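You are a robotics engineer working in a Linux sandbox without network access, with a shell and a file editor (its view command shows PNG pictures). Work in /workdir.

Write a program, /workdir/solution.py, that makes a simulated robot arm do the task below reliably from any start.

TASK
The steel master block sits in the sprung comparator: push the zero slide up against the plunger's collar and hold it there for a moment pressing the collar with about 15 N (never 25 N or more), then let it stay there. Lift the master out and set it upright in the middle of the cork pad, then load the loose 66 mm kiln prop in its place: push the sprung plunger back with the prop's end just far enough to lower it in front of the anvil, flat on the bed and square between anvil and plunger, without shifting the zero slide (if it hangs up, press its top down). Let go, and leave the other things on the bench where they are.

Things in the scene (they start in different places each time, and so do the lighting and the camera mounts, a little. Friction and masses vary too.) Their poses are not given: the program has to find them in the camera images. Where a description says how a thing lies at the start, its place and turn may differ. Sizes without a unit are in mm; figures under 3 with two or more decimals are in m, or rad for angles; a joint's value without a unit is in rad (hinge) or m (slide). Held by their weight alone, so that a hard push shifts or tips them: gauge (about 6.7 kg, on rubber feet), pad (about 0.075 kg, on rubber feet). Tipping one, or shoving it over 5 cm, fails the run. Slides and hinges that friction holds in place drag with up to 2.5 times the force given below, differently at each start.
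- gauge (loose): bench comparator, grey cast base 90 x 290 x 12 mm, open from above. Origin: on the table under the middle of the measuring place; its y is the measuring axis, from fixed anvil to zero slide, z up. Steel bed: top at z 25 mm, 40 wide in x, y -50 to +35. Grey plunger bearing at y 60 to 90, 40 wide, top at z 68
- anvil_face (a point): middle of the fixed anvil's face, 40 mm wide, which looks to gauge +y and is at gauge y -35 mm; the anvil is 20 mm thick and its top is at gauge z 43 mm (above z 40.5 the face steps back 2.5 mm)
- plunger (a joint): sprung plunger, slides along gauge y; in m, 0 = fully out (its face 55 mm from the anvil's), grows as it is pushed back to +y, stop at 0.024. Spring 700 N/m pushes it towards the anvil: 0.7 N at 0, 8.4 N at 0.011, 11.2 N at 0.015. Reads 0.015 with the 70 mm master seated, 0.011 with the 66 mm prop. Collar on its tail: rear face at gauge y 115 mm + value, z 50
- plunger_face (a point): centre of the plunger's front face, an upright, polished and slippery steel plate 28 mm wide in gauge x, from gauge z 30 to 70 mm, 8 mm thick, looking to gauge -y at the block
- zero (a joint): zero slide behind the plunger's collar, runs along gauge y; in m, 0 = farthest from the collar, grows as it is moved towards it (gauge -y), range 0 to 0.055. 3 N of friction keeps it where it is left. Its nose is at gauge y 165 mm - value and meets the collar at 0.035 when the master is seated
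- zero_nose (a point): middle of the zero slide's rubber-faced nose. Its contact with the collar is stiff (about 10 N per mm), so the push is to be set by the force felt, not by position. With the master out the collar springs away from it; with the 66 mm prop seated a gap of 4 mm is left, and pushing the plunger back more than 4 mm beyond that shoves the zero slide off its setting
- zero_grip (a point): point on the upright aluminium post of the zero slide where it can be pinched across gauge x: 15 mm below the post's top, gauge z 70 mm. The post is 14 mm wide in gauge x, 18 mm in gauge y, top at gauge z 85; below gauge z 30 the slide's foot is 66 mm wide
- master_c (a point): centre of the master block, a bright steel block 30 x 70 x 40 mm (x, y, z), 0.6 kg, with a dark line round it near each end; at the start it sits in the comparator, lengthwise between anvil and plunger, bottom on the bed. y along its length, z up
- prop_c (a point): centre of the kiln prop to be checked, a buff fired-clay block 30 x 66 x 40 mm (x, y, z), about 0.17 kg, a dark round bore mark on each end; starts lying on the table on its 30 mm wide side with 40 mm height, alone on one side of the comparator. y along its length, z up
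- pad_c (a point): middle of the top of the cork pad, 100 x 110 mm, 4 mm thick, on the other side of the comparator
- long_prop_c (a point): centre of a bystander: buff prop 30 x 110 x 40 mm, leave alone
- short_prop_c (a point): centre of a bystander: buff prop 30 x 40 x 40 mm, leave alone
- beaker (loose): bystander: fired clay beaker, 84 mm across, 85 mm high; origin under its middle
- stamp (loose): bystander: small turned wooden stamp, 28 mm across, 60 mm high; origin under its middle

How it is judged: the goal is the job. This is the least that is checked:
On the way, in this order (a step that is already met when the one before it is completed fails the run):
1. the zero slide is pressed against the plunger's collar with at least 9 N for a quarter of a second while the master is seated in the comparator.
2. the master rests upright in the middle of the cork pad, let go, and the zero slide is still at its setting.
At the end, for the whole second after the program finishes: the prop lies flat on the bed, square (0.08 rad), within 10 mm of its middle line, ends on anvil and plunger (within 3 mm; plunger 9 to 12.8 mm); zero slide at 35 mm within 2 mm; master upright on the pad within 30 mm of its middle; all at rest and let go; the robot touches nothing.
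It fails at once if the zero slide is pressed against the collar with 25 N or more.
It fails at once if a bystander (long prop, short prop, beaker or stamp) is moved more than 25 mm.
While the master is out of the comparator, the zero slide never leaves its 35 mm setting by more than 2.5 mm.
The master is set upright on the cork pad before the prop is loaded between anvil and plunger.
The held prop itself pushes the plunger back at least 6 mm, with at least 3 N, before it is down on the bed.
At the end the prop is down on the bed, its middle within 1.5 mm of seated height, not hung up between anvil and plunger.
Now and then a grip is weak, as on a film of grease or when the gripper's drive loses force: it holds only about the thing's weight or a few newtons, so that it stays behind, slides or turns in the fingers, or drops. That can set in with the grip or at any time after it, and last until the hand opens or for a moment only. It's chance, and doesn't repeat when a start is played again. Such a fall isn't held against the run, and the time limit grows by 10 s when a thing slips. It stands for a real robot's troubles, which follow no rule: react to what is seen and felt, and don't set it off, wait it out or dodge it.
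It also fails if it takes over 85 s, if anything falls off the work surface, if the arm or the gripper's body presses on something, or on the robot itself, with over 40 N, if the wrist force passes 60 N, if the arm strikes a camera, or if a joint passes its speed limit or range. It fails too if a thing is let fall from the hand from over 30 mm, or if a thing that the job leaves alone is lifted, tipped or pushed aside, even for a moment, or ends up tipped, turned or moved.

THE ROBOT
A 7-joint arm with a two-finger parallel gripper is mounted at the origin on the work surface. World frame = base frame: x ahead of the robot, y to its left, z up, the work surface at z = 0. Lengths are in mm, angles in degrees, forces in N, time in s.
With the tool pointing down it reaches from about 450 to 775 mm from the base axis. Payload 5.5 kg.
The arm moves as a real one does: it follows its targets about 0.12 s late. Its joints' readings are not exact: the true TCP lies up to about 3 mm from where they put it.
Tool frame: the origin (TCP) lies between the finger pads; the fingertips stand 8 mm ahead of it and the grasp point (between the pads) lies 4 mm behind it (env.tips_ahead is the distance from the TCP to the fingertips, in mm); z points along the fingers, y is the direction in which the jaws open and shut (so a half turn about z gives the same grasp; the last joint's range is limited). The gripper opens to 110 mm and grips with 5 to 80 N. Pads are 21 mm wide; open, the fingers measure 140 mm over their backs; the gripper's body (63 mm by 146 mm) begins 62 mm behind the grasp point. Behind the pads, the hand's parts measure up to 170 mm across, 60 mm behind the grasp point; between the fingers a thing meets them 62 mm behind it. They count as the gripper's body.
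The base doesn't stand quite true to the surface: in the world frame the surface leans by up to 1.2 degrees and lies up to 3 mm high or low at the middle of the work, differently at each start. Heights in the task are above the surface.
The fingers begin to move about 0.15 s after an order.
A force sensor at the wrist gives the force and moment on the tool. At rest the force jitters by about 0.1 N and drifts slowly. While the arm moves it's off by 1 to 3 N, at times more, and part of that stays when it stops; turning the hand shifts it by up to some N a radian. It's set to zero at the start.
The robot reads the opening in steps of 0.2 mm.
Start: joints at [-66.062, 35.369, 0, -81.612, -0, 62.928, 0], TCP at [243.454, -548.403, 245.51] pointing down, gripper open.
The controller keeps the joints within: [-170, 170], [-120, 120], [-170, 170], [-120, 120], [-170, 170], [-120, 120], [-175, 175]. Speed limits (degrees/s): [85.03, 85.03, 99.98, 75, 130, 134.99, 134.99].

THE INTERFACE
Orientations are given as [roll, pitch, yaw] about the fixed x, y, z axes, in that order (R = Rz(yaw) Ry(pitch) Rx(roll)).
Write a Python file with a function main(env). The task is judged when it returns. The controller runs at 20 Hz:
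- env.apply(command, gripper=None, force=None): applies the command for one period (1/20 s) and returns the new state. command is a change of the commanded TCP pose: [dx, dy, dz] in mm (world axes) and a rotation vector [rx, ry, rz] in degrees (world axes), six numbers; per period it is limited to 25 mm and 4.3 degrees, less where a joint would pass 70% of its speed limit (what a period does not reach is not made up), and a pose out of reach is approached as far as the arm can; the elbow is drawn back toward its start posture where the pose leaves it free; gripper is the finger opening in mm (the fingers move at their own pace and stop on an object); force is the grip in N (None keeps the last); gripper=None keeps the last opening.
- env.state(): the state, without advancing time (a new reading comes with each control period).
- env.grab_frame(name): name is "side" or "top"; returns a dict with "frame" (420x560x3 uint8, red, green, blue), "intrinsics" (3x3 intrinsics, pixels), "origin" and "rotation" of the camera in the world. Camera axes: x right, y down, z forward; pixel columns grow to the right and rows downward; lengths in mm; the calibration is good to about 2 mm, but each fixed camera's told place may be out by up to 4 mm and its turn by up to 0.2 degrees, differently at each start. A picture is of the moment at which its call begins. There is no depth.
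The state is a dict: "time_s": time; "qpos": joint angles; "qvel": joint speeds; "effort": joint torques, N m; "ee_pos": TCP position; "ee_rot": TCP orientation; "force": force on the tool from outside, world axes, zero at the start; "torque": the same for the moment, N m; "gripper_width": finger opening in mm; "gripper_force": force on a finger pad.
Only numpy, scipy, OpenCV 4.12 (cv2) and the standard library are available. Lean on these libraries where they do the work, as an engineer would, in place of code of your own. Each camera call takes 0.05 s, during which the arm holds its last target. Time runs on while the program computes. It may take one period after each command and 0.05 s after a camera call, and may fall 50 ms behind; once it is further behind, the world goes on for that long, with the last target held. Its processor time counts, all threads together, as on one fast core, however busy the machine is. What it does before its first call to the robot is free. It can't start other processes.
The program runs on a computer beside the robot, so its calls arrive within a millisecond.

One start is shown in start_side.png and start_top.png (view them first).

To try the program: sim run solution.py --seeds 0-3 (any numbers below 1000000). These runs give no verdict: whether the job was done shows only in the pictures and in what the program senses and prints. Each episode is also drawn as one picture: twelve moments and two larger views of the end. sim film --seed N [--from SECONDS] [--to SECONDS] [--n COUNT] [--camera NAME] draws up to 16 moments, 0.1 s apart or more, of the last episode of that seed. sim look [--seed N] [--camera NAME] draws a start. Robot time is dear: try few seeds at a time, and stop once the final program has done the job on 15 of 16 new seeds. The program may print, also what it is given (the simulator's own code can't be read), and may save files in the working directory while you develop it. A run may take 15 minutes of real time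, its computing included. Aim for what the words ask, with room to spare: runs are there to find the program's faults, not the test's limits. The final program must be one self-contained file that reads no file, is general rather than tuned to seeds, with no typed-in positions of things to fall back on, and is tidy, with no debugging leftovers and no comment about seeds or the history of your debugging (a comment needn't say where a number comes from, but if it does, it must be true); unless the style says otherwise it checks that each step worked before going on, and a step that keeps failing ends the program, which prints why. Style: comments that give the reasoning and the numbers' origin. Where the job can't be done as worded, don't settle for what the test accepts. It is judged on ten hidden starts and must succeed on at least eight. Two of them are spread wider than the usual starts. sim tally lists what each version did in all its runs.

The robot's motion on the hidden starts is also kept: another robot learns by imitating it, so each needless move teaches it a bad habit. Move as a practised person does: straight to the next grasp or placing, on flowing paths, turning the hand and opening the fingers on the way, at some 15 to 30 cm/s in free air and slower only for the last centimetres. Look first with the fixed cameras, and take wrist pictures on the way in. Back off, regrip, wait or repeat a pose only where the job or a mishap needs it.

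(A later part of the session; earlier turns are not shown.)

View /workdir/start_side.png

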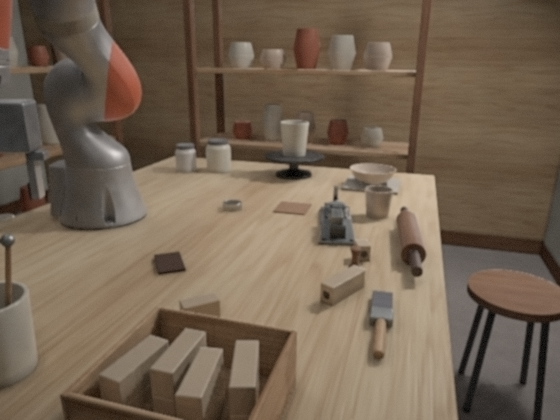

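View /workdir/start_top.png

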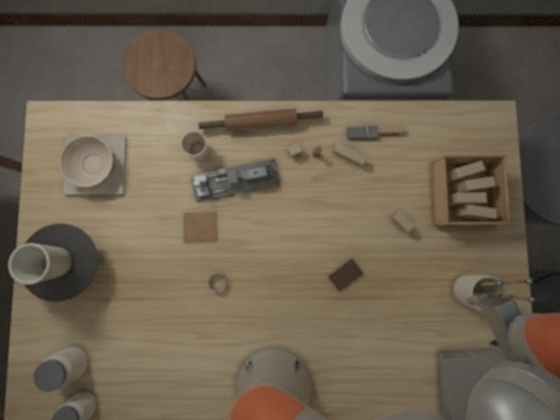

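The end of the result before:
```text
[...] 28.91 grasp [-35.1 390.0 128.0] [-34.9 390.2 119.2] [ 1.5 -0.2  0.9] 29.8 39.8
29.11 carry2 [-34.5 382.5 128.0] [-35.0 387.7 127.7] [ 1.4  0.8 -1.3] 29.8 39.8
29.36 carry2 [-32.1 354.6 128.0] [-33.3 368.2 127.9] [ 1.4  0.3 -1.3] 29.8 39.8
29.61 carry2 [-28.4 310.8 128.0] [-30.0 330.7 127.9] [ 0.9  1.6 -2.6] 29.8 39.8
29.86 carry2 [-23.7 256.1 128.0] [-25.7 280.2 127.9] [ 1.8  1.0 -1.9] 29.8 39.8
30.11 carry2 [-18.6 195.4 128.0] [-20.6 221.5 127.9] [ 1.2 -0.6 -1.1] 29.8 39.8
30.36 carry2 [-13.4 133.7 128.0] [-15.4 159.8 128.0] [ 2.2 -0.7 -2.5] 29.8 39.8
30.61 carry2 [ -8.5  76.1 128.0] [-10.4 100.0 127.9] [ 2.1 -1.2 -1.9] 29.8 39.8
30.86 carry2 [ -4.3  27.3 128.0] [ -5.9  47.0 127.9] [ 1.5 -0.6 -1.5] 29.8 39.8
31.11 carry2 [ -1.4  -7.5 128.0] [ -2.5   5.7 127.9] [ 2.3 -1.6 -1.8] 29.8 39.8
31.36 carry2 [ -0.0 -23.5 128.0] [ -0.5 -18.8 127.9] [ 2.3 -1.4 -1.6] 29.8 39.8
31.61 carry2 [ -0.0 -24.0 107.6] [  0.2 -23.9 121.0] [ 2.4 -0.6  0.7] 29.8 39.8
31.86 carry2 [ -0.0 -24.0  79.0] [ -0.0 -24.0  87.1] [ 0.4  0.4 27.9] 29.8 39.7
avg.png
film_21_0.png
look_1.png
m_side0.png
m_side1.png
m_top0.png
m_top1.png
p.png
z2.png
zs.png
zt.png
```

View /workdir/pics/film_21_0.png

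```bash
cd /workdir; sim film --seed 0 --from 9 --to 16 --n 8 --camera side; sim film --seed 0 --camera foo
```

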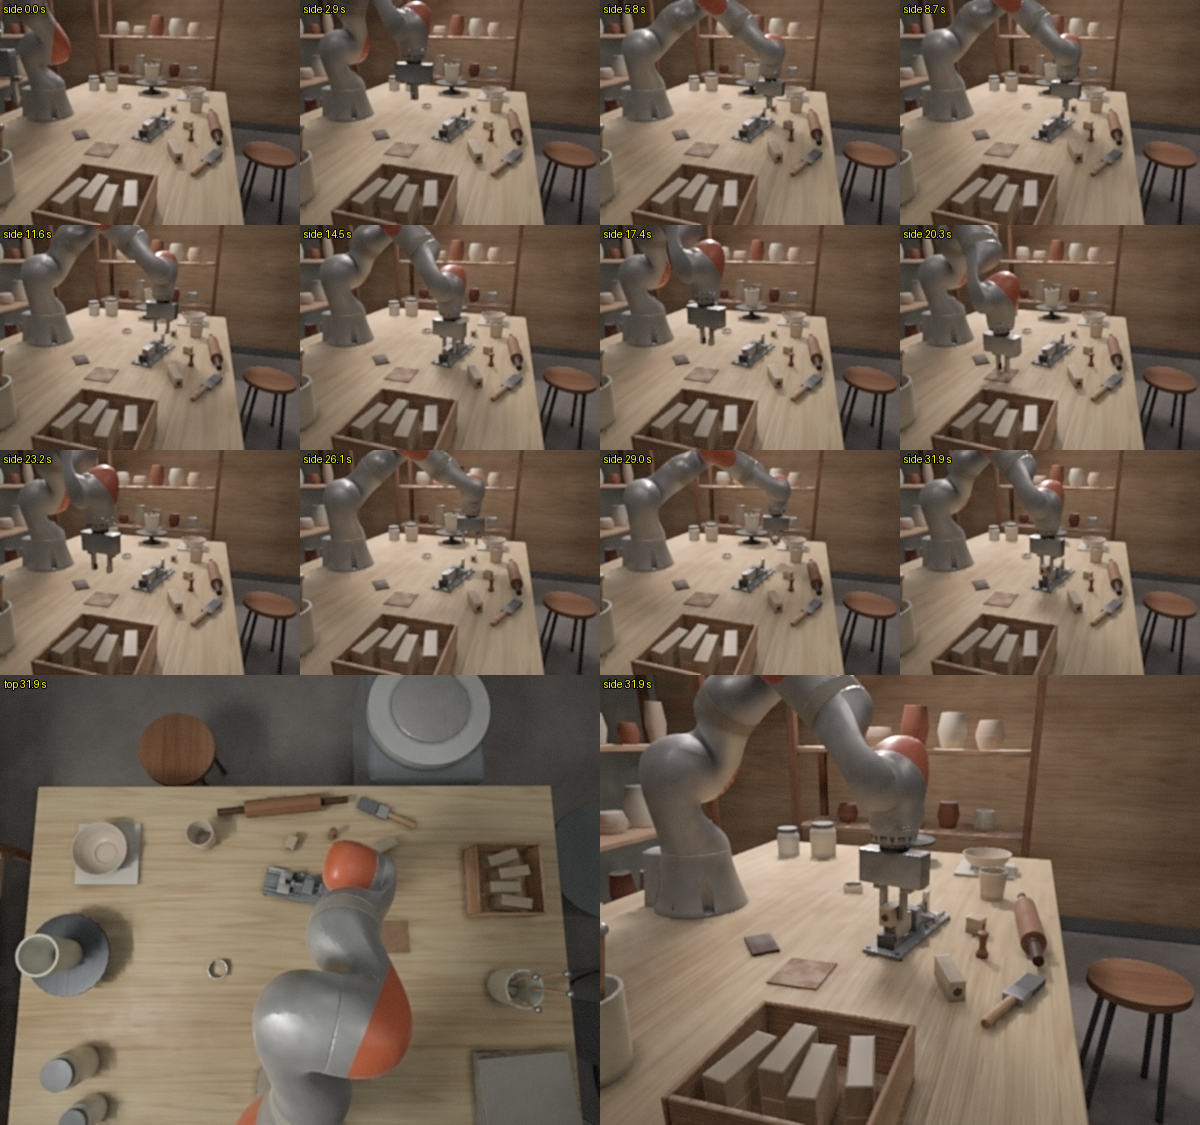

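```text
picture: /workdir/pics/part_0_0.png
refused: cameras: side, top
```

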